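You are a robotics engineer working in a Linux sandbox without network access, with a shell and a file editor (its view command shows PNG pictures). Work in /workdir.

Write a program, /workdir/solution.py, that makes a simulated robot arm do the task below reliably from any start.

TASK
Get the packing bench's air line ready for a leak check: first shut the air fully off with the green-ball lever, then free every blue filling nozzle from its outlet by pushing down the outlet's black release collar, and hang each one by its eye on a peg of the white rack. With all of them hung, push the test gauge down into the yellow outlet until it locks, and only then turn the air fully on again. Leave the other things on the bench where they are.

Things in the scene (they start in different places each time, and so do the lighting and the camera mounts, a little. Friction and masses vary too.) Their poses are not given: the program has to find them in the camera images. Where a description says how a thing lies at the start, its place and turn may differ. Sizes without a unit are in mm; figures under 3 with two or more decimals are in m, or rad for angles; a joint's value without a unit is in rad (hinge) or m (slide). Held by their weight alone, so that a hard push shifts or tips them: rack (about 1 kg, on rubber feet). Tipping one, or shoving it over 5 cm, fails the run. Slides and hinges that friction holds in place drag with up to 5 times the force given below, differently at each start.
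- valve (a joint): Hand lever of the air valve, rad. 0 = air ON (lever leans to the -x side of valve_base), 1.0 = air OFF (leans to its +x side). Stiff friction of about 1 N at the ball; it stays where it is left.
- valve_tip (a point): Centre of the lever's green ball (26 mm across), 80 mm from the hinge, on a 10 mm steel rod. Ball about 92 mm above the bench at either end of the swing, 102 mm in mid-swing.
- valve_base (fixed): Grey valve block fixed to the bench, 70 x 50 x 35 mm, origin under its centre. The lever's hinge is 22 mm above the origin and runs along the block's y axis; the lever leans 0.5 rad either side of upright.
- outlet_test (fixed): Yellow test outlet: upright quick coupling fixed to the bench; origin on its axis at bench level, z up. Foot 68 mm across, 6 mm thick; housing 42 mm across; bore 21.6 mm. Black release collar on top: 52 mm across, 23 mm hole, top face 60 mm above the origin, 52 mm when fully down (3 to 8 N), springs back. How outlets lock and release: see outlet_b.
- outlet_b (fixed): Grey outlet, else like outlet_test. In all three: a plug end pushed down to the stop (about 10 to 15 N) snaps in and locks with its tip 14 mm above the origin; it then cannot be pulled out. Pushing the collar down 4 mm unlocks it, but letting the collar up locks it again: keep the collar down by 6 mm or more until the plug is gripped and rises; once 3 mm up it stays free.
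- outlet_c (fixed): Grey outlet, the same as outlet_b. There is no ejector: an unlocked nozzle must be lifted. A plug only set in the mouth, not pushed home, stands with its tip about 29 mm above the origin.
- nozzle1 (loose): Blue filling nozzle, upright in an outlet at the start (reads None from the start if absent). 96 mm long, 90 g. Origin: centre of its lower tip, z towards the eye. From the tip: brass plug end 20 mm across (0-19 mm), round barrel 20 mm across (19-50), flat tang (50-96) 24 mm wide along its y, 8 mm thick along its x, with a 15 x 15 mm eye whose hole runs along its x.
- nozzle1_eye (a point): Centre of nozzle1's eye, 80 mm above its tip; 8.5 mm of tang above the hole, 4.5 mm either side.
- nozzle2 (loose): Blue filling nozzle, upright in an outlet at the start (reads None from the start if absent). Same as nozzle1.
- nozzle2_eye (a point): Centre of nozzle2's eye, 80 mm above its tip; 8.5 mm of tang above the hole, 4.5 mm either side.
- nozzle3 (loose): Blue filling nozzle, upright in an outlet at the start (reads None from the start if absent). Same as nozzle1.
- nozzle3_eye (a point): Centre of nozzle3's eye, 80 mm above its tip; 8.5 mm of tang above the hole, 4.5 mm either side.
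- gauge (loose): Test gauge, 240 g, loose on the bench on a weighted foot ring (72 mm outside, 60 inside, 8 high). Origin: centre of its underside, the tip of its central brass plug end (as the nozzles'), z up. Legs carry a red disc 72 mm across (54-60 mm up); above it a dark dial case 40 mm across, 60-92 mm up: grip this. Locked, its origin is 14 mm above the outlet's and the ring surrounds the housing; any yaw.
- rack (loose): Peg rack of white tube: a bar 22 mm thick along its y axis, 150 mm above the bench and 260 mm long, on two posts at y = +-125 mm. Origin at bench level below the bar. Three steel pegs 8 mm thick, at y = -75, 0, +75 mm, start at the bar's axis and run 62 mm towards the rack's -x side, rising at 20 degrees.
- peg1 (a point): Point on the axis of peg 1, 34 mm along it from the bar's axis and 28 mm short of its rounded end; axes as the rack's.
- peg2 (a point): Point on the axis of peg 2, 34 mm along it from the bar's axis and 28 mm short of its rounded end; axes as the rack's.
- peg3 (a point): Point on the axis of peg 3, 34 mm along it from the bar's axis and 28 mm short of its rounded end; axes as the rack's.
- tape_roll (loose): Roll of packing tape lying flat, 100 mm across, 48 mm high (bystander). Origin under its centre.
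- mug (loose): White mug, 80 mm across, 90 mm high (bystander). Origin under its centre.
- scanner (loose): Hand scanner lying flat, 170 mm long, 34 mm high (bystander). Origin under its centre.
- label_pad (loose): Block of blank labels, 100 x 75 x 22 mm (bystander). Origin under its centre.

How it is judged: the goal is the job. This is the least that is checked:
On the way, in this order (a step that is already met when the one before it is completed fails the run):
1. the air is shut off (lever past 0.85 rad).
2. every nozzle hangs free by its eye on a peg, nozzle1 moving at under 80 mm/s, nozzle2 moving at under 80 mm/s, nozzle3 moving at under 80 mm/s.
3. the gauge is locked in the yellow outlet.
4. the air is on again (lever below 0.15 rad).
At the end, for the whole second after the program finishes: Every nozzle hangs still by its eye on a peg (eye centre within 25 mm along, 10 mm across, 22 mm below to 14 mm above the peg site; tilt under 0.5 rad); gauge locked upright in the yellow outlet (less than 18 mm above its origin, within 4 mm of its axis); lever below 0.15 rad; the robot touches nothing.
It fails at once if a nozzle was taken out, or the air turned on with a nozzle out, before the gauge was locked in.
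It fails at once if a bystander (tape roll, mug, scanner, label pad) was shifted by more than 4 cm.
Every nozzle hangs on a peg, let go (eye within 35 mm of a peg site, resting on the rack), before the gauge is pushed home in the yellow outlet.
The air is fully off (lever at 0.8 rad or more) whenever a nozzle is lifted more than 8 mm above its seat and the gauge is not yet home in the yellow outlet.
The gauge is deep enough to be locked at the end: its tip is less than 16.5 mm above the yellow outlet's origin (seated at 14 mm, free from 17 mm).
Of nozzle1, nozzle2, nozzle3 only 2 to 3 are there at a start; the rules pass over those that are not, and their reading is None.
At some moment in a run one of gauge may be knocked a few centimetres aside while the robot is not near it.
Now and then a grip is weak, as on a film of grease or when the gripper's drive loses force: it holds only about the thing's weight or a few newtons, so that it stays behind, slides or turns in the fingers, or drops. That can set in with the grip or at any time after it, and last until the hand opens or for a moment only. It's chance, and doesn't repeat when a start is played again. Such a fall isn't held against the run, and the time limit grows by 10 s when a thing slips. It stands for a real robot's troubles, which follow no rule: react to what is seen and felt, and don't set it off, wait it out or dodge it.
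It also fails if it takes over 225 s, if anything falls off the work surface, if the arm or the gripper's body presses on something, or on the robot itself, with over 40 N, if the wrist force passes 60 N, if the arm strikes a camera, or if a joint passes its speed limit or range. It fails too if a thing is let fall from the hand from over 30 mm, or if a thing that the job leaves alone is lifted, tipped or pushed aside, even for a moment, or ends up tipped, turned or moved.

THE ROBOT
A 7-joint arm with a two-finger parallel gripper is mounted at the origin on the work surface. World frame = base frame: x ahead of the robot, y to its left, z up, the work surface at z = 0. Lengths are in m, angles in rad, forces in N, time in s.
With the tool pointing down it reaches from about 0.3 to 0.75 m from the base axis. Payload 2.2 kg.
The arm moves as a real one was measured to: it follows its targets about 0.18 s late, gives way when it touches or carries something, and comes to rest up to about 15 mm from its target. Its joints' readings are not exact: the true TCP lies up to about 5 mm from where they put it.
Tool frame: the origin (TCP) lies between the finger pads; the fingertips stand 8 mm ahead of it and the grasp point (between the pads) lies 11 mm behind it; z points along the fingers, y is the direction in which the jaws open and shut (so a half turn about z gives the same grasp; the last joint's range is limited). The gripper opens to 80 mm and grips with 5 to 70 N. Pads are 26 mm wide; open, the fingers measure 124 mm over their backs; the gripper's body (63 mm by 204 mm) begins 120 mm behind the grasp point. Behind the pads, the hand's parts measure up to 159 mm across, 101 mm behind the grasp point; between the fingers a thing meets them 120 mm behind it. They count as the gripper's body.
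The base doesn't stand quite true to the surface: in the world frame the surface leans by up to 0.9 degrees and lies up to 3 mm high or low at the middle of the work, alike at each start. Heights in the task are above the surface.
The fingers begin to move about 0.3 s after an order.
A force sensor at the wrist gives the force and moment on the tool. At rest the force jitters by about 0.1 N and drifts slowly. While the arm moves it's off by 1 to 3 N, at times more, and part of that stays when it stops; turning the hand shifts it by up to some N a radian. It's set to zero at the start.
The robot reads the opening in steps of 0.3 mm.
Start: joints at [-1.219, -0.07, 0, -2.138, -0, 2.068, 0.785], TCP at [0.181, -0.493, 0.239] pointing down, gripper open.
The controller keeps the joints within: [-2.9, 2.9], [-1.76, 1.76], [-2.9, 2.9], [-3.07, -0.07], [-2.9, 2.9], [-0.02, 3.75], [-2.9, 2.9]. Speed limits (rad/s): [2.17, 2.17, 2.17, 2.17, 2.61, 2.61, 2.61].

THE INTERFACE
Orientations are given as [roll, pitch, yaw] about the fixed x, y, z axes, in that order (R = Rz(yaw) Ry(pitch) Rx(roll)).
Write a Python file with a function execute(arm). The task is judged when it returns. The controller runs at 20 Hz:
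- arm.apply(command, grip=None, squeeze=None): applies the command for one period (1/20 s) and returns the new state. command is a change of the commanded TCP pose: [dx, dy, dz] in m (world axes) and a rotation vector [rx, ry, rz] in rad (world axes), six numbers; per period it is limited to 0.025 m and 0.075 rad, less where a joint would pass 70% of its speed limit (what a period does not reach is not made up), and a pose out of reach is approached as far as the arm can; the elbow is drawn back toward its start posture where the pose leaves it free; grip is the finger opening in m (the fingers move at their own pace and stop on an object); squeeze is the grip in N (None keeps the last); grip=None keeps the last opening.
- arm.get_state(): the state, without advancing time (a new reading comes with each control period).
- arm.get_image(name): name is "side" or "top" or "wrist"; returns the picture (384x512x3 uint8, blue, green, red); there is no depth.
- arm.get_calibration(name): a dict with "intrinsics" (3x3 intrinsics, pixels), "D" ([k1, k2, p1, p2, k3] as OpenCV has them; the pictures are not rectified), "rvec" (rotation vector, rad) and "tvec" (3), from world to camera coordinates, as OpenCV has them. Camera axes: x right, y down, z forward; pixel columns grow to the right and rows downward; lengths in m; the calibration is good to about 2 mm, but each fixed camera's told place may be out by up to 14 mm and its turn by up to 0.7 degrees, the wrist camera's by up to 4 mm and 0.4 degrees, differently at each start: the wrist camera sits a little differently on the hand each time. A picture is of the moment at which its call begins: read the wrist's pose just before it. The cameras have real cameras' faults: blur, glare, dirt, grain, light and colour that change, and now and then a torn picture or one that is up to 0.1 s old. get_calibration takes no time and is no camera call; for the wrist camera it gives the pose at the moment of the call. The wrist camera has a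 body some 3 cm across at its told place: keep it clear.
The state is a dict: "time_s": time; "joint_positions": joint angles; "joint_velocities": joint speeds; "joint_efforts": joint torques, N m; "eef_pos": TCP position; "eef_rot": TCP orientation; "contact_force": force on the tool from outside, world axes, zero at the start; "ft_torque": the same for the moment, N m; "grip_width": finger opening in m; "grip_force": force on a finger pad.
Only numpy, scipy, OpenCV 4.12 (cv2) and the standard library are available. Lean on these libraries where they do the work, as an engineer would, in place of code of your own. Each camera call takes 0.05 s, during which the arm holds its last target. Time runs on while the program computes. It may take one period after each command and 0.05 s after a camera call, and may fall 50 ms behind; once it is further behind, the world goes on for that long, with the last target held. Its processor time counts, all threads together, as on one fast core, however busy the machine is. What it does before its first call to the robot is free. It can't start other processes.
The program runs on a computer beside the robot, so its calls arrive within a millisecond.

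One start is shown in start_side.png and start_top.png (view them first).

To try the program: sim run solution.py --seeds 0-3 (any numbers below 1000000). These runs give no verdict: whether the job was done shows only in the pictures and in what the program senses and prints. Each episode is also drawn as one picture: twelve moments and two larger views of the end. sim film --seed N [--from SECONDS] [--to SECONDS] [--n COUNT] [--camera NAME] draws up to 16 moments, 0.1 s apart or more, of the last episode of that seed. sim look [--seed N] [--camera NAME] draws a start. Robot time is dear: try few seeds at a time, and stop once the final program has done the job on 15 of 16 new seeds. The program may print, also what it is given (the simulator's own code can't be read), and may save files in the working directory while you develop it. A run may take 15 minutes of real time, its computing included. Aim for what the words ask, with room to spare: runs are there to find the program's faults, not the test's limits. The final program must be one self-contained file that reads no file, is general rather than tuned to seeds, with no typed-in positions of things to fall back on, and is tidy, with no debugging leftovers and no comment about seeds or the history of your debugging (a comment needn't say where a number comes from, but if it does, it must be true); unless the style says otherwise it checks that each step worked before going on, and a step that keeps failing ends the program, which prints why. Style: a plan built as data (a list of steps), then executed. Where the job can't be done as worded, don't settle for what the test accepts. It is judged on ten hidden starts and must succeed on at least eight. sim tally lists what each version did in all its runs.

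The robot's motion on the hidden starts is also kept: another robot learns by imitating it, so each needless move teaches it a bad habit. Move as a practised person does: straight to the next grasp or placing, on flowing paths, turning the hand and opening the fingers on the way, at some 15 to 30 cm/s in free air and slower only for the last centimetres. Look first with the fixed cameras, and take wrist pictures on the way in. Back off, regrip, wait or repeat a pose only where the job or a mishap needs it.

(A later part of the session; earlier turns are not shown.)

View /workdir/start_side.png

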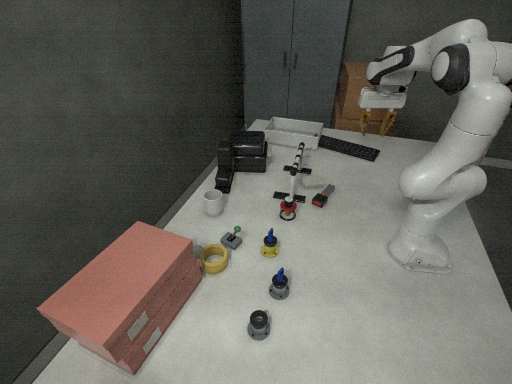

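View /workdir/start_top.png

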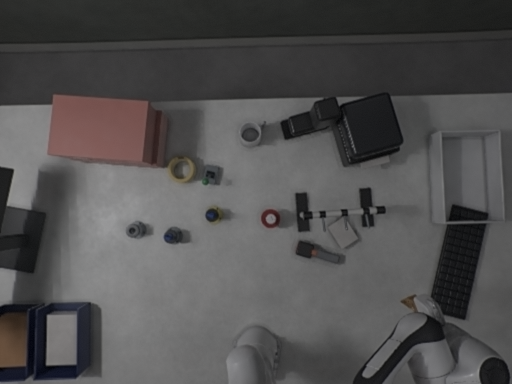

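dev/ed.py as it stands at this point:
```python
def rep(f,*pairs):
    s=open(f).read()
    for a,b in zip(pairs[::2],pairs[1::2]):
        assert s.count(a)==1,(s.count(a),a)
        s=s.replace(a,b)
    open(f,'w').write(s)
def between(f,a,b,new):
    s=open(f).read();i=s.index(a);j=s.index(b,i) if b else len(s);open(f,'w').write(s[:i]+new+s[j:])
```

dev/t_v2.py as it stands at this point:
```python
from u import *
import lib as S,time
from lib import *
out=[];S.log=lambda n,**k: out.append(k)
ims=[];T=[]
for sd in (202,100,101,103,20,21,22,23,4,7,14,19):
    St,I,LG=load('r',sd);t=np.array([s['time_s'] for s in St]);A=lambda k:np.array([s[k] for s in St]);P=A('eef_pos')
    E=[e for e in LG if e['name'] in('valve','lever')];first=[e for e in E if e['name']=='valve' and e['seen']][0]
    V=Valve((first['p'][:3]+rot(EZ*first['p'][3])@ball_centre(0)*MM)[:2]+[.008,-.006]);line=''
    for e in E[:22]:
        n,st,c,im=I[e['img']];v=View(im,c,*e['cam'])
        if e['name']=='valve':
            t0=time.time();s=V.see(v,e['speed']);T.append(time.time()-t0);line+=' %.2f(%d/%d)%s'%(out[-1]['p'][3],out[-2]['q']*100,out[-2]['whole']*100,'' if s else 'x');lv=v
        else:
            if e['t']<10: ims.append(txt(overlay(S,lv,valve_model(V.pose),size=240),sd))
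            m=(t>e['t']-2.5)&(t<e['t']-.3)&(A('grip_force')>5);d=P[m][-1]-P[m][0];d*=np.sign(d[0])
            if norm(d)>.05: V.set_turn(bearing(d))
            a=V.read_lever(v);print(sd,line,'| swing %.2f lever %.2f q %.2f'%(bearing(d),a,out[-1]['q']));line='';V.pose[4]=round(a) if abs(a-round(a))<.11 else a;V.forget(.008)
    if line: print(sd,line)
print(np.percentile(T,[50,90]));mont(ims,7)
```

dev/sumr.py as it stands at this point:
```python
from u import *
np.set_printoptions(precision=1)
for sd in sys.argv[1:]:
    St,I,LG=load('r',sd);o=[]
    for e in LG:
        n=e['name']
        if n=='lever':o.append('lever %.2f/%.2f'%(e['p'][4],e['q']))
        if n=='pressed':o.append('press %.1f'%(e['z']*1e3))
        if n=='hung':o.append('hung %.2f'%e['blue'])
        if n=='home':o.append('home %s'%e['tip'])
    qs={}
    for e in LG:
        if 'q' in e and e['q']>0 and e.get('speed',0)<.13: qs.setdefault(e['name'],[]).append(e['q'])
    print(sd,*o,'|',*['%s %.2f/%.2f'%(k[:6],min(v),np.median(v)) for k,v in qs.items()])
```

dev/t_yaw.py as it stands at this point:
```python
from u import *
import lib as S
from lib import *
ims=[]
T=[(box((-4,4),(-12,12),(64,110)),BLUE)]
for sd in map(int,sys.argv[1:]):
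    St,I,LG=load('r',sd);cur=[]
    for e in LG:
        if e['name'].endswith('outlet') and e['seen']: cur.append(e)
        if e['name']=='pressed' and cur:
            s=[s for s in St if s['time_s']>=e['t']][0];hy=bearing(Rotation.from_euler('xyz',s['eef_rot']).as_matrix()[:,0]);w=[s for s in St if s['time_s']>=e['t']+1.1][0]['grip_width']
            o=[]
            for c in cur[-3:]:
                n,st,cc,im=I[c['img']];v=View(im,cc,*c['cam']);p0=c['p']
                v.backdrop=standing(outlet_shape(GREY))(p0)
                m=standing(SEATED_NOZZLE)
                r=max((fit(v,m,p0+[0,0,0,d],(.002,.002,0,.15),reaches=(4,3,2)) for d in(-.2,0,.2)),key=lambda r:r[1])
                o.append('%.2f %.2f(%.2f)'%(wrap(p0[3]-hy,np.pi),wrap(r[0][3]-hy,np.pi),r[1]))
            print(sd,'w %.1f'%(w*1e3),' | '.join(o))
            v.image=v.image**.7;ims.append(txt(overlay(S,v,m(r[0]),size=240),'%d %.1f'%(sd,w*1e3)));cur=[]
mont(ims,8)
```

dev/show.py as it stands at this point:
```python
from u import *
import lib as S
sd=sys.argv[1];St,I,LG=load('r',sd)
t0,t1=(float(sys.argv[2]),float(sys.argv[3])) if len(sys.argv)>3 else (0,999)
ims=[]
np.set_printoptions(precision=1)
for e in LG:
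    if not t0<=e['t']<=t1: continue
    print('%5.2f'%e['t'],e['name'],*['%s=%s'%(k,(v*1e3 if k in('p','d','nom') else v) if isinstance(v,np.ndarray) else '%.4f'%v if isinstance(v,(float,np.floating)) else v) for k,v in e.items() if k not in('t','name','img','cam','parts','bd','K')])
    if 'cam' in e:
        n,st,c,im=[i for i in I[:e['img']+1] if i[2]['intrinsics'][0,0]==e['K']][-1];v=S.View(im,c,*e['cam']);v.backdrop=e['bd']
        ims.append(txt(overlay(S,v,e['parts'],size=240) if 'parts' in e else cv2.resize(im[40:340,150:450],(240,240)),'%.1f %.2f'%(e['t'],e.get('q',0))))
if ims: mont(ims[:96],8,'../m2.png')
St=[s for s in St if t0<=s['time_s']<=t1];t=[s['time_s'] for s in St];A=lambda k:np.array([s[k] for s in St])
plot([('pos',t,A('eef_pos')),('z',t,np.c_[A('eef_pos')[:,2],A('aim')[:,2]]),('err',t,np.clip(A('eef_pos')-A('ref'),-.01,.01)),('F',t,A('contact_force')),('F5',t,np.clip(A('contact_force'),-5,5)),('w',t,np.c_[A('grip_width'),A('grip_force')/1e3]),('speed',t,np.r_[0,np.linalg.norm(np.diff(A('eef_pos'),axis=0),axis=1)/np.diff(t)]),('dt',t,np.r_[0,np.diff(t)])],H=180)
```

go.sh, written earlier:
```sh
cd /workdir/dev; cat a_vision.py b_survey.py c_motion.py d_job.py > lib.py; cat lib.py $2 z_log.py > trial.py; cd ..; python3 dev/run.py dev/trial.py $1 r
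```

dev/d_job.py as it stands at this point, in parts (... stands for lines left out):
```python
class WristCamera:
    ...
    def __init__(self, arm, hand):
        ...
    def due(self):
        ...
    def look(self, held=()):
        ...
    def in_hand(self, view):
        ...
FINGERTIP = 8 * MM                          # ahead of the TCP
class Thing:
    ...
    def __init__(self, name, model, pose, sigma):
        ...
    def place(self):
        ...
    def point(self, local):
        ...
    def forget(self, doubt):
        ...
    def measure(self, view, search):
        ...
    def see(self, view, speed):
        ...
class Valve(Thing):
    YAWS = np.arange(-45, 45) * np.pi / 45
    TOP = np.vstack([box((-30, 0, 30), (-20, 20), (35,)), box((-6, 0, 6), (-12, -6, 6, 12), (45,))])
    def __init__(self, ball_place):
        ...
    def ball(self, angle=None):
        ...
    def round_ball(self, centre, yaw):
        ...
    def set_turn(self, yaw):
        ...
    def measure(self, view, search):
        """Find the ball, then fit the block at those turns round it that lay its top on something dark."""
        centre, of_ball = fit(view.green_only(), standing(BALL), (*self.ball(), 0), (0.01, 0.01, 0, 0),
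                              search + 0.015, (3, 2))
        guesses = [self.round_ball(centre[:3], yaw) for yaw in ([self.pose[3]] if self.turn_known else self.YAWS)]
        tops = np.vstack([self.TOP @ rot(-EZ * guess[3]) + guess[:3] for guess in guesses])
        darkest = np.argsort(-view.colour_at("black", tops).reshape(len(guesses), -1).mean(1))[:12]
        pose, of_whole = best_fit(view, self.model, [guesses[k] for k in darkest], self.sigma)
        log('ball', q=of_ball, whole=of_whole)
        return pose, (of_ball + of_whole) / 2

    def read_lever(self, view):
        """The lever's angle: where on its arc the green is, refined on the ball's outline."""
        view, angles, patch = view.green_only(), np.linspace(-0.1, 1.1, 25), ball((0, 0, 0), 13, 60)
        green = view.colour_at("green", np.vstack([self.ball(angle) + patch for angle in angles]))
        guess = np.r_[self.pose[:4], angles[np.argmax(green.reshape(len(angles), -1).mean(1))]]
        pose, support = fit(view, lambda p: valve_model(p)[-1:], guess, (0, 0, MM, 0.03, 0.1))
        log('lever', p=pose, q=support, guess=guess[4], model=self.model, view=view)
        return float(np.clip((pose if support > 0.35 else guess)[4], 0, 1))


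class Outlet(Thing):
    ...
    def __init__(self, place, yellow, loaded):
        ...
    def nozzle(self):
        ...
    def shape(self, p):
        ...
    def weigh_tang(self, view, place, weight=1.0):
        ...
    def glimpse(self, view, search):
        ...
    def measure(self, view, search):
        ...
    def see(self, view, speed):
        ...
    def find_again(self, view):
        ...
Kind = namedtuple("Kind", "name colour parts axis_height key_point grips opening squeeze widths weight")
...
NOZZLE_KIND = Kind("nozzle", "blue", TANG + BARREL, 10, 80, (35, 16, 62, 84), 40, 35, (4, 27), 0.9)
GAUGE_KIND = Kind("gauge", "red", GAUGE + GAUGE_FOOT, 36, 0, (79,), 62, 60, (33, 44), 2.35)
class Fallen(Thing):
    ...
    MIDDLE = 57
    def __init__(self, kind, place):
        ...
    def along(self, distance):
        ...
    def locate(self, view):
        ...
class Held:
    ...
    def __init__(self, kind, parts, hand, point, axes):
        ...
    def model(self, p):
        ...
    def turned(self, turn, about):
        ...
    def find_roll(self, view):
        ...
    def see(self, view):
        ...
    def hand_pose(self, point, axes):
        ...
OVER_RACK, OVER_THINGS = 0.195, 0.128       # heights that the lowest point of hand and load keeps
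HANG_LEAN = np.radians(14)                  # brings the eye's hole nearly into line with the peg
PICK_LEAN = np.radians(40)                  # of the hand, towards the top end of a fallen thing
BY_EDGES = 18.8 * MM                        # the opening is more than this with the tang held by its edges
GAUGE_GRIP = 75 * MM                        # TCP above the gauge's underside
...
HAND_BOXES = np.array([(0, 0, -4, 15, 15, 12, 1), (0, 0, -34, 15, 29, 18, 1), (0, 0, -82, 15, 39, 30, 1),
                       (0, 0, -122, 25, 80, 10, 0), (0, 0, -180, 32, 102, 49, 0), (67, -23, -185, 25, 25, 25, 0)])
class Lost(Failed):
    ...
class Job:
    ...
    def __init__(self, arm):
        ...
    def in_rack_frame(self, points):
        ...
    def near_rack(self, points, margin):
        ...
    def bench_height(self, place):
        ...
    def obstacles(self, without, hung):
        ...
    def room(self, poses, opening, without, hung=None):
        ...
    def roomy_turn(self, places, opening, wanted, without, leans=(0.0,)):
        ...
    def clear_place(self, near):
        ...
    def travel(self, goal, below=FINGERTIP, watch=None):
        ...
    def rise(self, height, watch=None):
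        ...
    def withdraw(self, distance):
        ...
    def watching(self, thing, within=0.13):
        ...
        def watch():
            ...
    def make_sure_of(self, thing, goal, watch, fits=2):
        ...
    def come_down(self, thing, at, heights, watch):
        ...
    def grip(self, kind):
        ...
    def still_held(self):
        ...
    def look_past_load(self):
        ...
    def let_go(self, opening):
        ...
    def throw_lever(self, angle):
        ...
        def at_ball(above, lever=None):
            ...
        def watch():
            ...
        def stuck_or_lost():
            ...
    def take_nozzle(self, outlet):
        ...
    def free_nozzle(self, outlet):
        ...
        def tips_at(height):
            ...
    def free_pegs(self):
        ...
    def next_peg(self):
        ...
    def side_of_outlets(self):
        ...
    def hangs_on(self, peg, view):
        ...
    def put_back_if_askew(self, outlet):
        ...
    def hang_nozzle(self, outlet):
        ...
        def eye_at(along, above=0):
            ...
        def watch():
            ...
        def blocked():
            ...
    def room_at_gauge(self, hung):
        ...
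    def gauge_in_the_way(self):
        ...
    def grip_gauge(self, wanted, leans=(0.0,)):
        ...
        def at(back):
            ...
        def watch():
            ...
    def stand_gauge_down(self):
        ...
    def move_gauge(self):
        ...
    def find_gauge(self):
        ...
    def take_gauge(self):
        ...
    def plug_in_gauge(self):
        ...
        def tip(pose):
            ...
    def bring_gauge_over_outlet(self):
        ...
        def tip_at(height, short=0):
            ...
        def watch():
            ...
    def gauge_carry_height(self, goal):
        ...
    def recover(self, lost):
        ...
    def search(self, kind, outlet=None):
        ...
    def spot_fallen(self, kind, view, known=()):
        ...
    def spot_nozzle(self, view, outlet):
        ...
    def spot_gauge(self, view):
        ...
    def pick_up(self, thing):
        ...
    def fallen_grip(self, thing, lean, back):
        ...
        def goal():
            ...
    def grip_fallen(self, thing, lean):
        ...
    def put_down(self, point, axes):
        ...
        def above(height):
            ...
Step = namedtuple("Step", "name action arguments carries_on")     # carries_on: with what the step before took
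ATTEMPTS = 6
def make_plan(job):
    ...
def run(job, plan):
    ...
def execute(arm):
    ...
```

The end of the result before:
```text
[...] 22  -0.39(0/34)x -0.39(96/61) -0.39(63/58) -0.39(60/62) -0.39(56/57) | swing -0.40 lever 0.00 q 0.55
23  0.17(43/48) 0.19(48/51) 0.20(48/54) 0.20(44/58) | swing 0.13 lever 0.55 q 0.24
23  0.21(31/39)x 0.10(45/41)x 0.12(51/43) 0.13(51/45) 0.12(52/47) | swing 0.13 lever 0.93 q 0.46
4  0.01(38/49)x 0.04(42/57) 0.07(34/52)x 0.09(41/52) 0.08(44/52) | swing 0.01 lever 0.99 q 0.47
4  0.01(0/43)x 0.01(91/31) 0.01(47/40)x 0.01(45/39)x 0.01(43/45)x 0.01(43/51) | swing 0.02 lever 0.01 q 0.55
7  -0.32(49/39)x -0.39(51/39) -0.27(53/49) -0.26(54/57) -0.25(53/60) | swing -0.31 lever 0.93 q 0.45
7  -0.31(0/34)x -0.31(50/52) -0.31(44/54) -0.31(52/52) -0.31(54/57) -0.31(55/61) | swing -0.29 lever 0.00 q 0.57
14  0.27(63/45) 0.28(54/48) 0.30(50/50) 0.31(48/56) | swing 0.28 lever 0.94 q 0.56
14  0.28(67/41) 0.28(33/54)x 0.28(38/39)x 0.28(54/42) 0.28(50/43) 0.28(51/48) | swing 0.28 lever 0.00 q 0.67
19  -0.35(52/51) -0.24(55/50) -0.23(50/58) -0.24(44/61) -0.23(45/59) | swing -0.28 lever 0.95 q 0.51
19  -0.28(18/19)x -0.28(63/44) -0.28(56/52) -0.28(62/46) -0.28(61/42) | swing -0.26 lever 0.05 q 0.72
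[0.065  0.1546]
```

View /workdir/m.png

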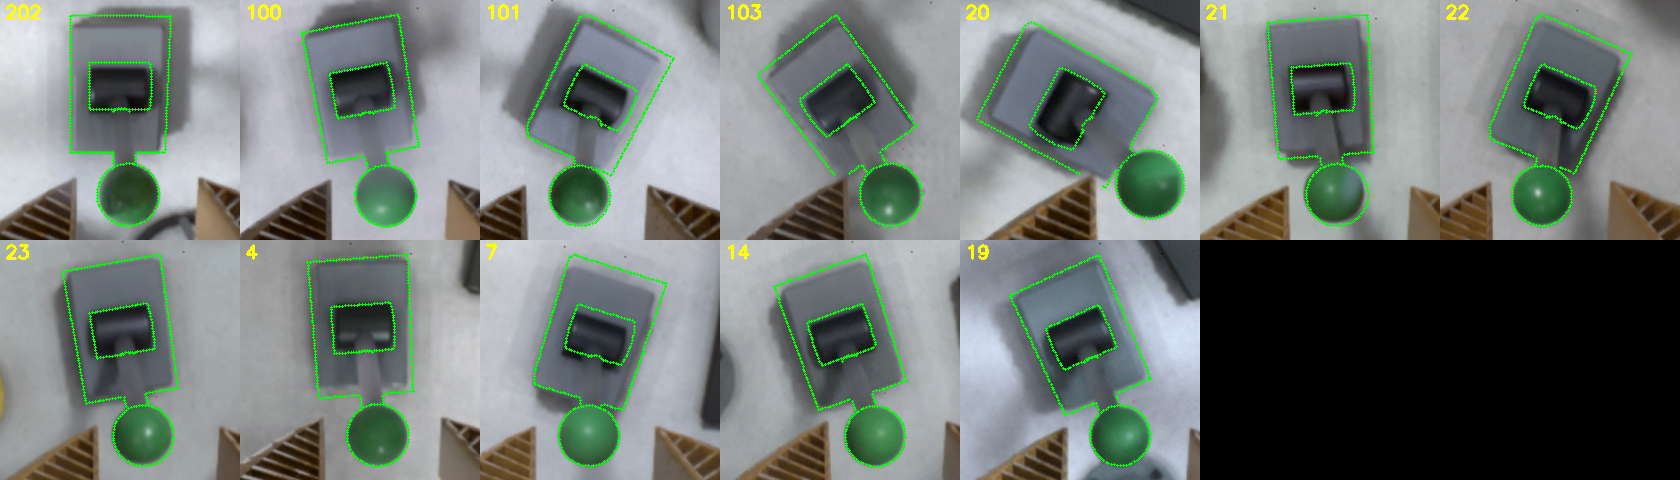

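```bash
cd /workdir/dev; python3 - <<'E'
from ed import *
f='d_job.py'
rep(f,'''        centre, of_ball = fit(view.green_only(), standing(BALL), (*self.ball(), 0), (0.01, 0.01, 0, 0),
                              search + 0.015, (3, 2))
        guesses = [self.round_ball(centre[:3], yaw)''','''        green = view.green_only()
        centre = fit(green, standing(BALL), (*self.ball(), 0), (0.01, 0.01, 0, 0), search + 0.015, (8, 5))[0][:3]
        of_ball = np.mean(green.colour_at("green", centre + ball((0, 0, 0), 10, 60)) > 0.1)
        guesses = [self.round_ball(centre, yaw)''','return pose, (of_ball + of_whole) / 2','return pose, of_ball * (of_whole + 0.25)',
'(0, 0, MM, 0.03, 0.1))','(0, 0, MM, 0.03, 0.1), reaches=(8, 5))','''        pose, support = fit(view, lambda p: valve_model(p)[-1:]''','''        pose, _ = fit(view, lambda p: valve_model(p)[-1:]''',
"log('lever', p=pose, q=support,","log('lever', p=pose, q=_,",'(pose if support > 0.35 else guess)[4]','pose[4]')
E
cat a_vision.py b_survey.py c_motion.py d_job.py > lib.py; python3 t_v2.py | cut -c1-170;  bash go.sh 202 inj6.py; python3 sumr.py 202;  python3 t_yaw.py 202; python3 show.py 202 | grep again
```

```text
202  -0.09(85/40) -0.05(83/43) 0.03(98/50) 0.04(100/55) | swing -0.02 lever 0.91 q 0.44
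202  -0.02(98/35) -0.02(100/44) -0.02(98/44) -0.02(93/45) -0.02(90/47) -0.02(93/44) -0.02(93/45) -0.02(93/45) -0.02(93/45) -0.02(93/44) -0.02(98/46) -0.02(100/47) -0.02(1
100  0.11(90/44) 0.14(86/47) 0.21(16/53)x 0.21(45/55)x 0.21(65/58) | swing 0.21 lever 0.98 q 0.47
100  0.21(100/45) 0.21(33/21)x 0.21(48/43)x 0.21(45/57)x 0.21(55/62) | swing 0.22 lever 0.00 q 0.48
101  -0.42(70/49) -0.46(86/53) -0.46(100/51) -0.47(100/59) | swing -0.48 lever 1.00 q 0.41
101  -0.48(100/44) -0.48(98/48) -0.48(100/46) -0.48(96/45) -0.48(100/45) | swing -0.49 lever 0.00 q 0.53
103  0.56(90/43) 0.56(96/49) 0.54(98/47) 0.59(100/47) | swing 0.54 lever 0.94 q 0.36
103  0.54(100/46) 0.54(96/37) 0.54(83/36) 0.54(100/45) 0.54(100/44) 0.54(100/46) | swing 0.58 lever 0.02 q 0.41
20  -0.00(93/48) 0.02(86/59) 0.03(100/53) 0.03(100/59) 0.03(100/59) | swing -0.02 lever 0.93 q 0.45
21  -0.09(83/50) 0.01(100/54) 0.03(96/62) 0.03(83/64) | swing 0.01 lever 1.00 q 0.50
21  0.01(100/59) 0.01(81/60) 0.01(78/57) 0.01(73/55) 0.01(80/55) | swing 0.02 lever 0.00 q 0.45
22  -0.43(95/43) -0.35(100/43) -0.34(100/45) -0.34(100/43) | swing -0.39 lever 0.95 q 0.56
22  -0.39(0/35)x -0.39(38/60)x -0.39(100/58) -0.39(100/60) -0.39(100/57) | swing -0.40 lever 0.00 q 0.55
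23  0.18(100/48) 0.13(98/45) 0.20(100/54) 0.20(100/58) | swing 0.13 lever 0.58 q 0.42
23  0.21(91/44) 0.06(100/48) 0.27(98/47) 0.14(98/53) 0.27(98/52) | swing 0.13 lever 0.94 q 0.55
4  0.05(96/54) -0.02(100/56) 0.08(98/52) 0.09(100/51) 0.02(100/52) | swing 0.01 lever 0.98 q 0.51
4  0.01(0/42)x 0.01(11/31)x 0.01(98/36) 0.01(100/40) 0.01(100/46) 0.01(100/51) | swing 0.02 lever 0.00 q 0.65
7  -0.38(100/37) -0.28(100/41) -0.26(100/50) -0.26(100/57) -0.25(100/59) | swing -0.31 lever 0.92 q 0.58
7  -0.31(0/34)x -0.31(98/52) -0.31(95/55) -0.31(100/53) -0.31(100/59) -0.31(100/64) | swing -0.29 lever 0.00 q 0.61
14  0.27(100/46) 0.28(100/50) 0.30(100/50) 0.31(100/56) | swing 0.28 lever 0.93 q 0.59
14  0.28(100/41) 0.28(40/54)x 0.28(98/41) 0.28(100/41) 0.28(100/44) 0.28(100/49) | swing 0.28 lever 0.00 q 0.77
19  -0.32(100/51) -0.21(100/51) -0.25(100/57) -0.24(100/61) -0.22(100/59) | swing -0.28 lever 0.94 q 0.52
19  -0.28(0/20)x -0.28(100/42) -0.28(100/54) -0.28(100/46) -0.28(100/43) | swing -0.26 lever 0.05 q 0.82
[0.067  0.1287]
seed 202: ran (49.45 s, 0.25 s of it while the program computed)
  peaks (forces smoothed over 0.04 s; joint_speed as a share of its limit): {'wrist_N': 19.2, 'joint_speed': 0.48}
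  printed:
      0.0 s  shut the air off
      7.1 s  take the nozzle of the grey outlet
     11.2 s  hang the nozzle
     18.0 s    failed: the nozzle was askew in the fingers, and has been put back
     18.5 s  take the nozzle of the grey outlet
     21.6 s  hang the nozzle
     25.5 s    failed: the eye did not go onto the peg
     25.5 s  hang the nozzle
     27.6 s    failed: the eye did not go onto the peg
     27.6 s  hang the nozzle
     31.0 s    failed: the nozzle did not come down where it should
     31.0 s  hang the nozzle
     33.1 s    failed: the nozzle was askew in the fingers, and has been put back
     33.6 s  take the nozzle of the grey outlet
     36.5 s    failed: the fingertips did not push the collar home
     37.4 s  take the nozzle of the grey outlet
     38.6 s    failed: the fingertips did not push the collar home
     39.5 s  take the nozzle of the grey outlet
     40.8 s    failed: the fingertips did not push the collar home
     41.7 s  take the nozzle of the grey outlet
     44.6 s  hang the nozzle
     48.1 s    failed: the eye did not go onto the peg
    stopped: 'hang the nozzle' failed 6 times; the last time, the eye did not go onto the peg
    ID 4ed85839
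seed 202 drawn, picture: /workdir/pics/film_64_202.png
1 run

202 lever 0.93/0.45 press 52.0 press 53.5 press 68.4 press 70.7 press 66.5 press 59.4 | mount 0.83/0.83 ball 0.85/0.94 valve 0.79/0.79 lever 0.45/0.45 grey o 0.34/0.49 held 0.35/0.59 rack 0.68/0.82
202 w 20.6 -0.00 0.01(0.83) | -0.02 -0.01(0.85) | 0.01 0.00(0.84)
202 w 20.0 0.01 0.02(0.87) | 0.00 0.00(0.86) | -0.01 -0.01(0.76)
202 w 45.9 0.03 0.03(0.52) | 0.01 -0.10(0.40) | -0.02 0.26(0.36)
202 w 46.2 -0.09 -0.35(0.45) | 0.00 -0.23(0.38) | 0.07 0.11(0.36)
202 w 46.2 -0.04 0.26(0.39) | 0.01 -0.28(0.42) | 0.00 0.28(0.37)
202 w 25.3 0.00 -0.26(0.38) | 0.00 -0.13(0.42) | -0.06 0.09(0.48)
18.57 again s={(0.0, np.float64(0.5235987755982988)): 0.6491473961254292, (0.015, np.float64(0.5235987755982988)): 0.6454679228754173} p=[550.2 161.8  -3.6 523.6]
33.62 again s={(0.0, np.float64(2.2689280275926285)): 0.5960821869654747, (0.015, np.float64(2.2689280275926285)): 0.5308687527307179} p=[ 550.   161.1   -5.  -872.7]
```

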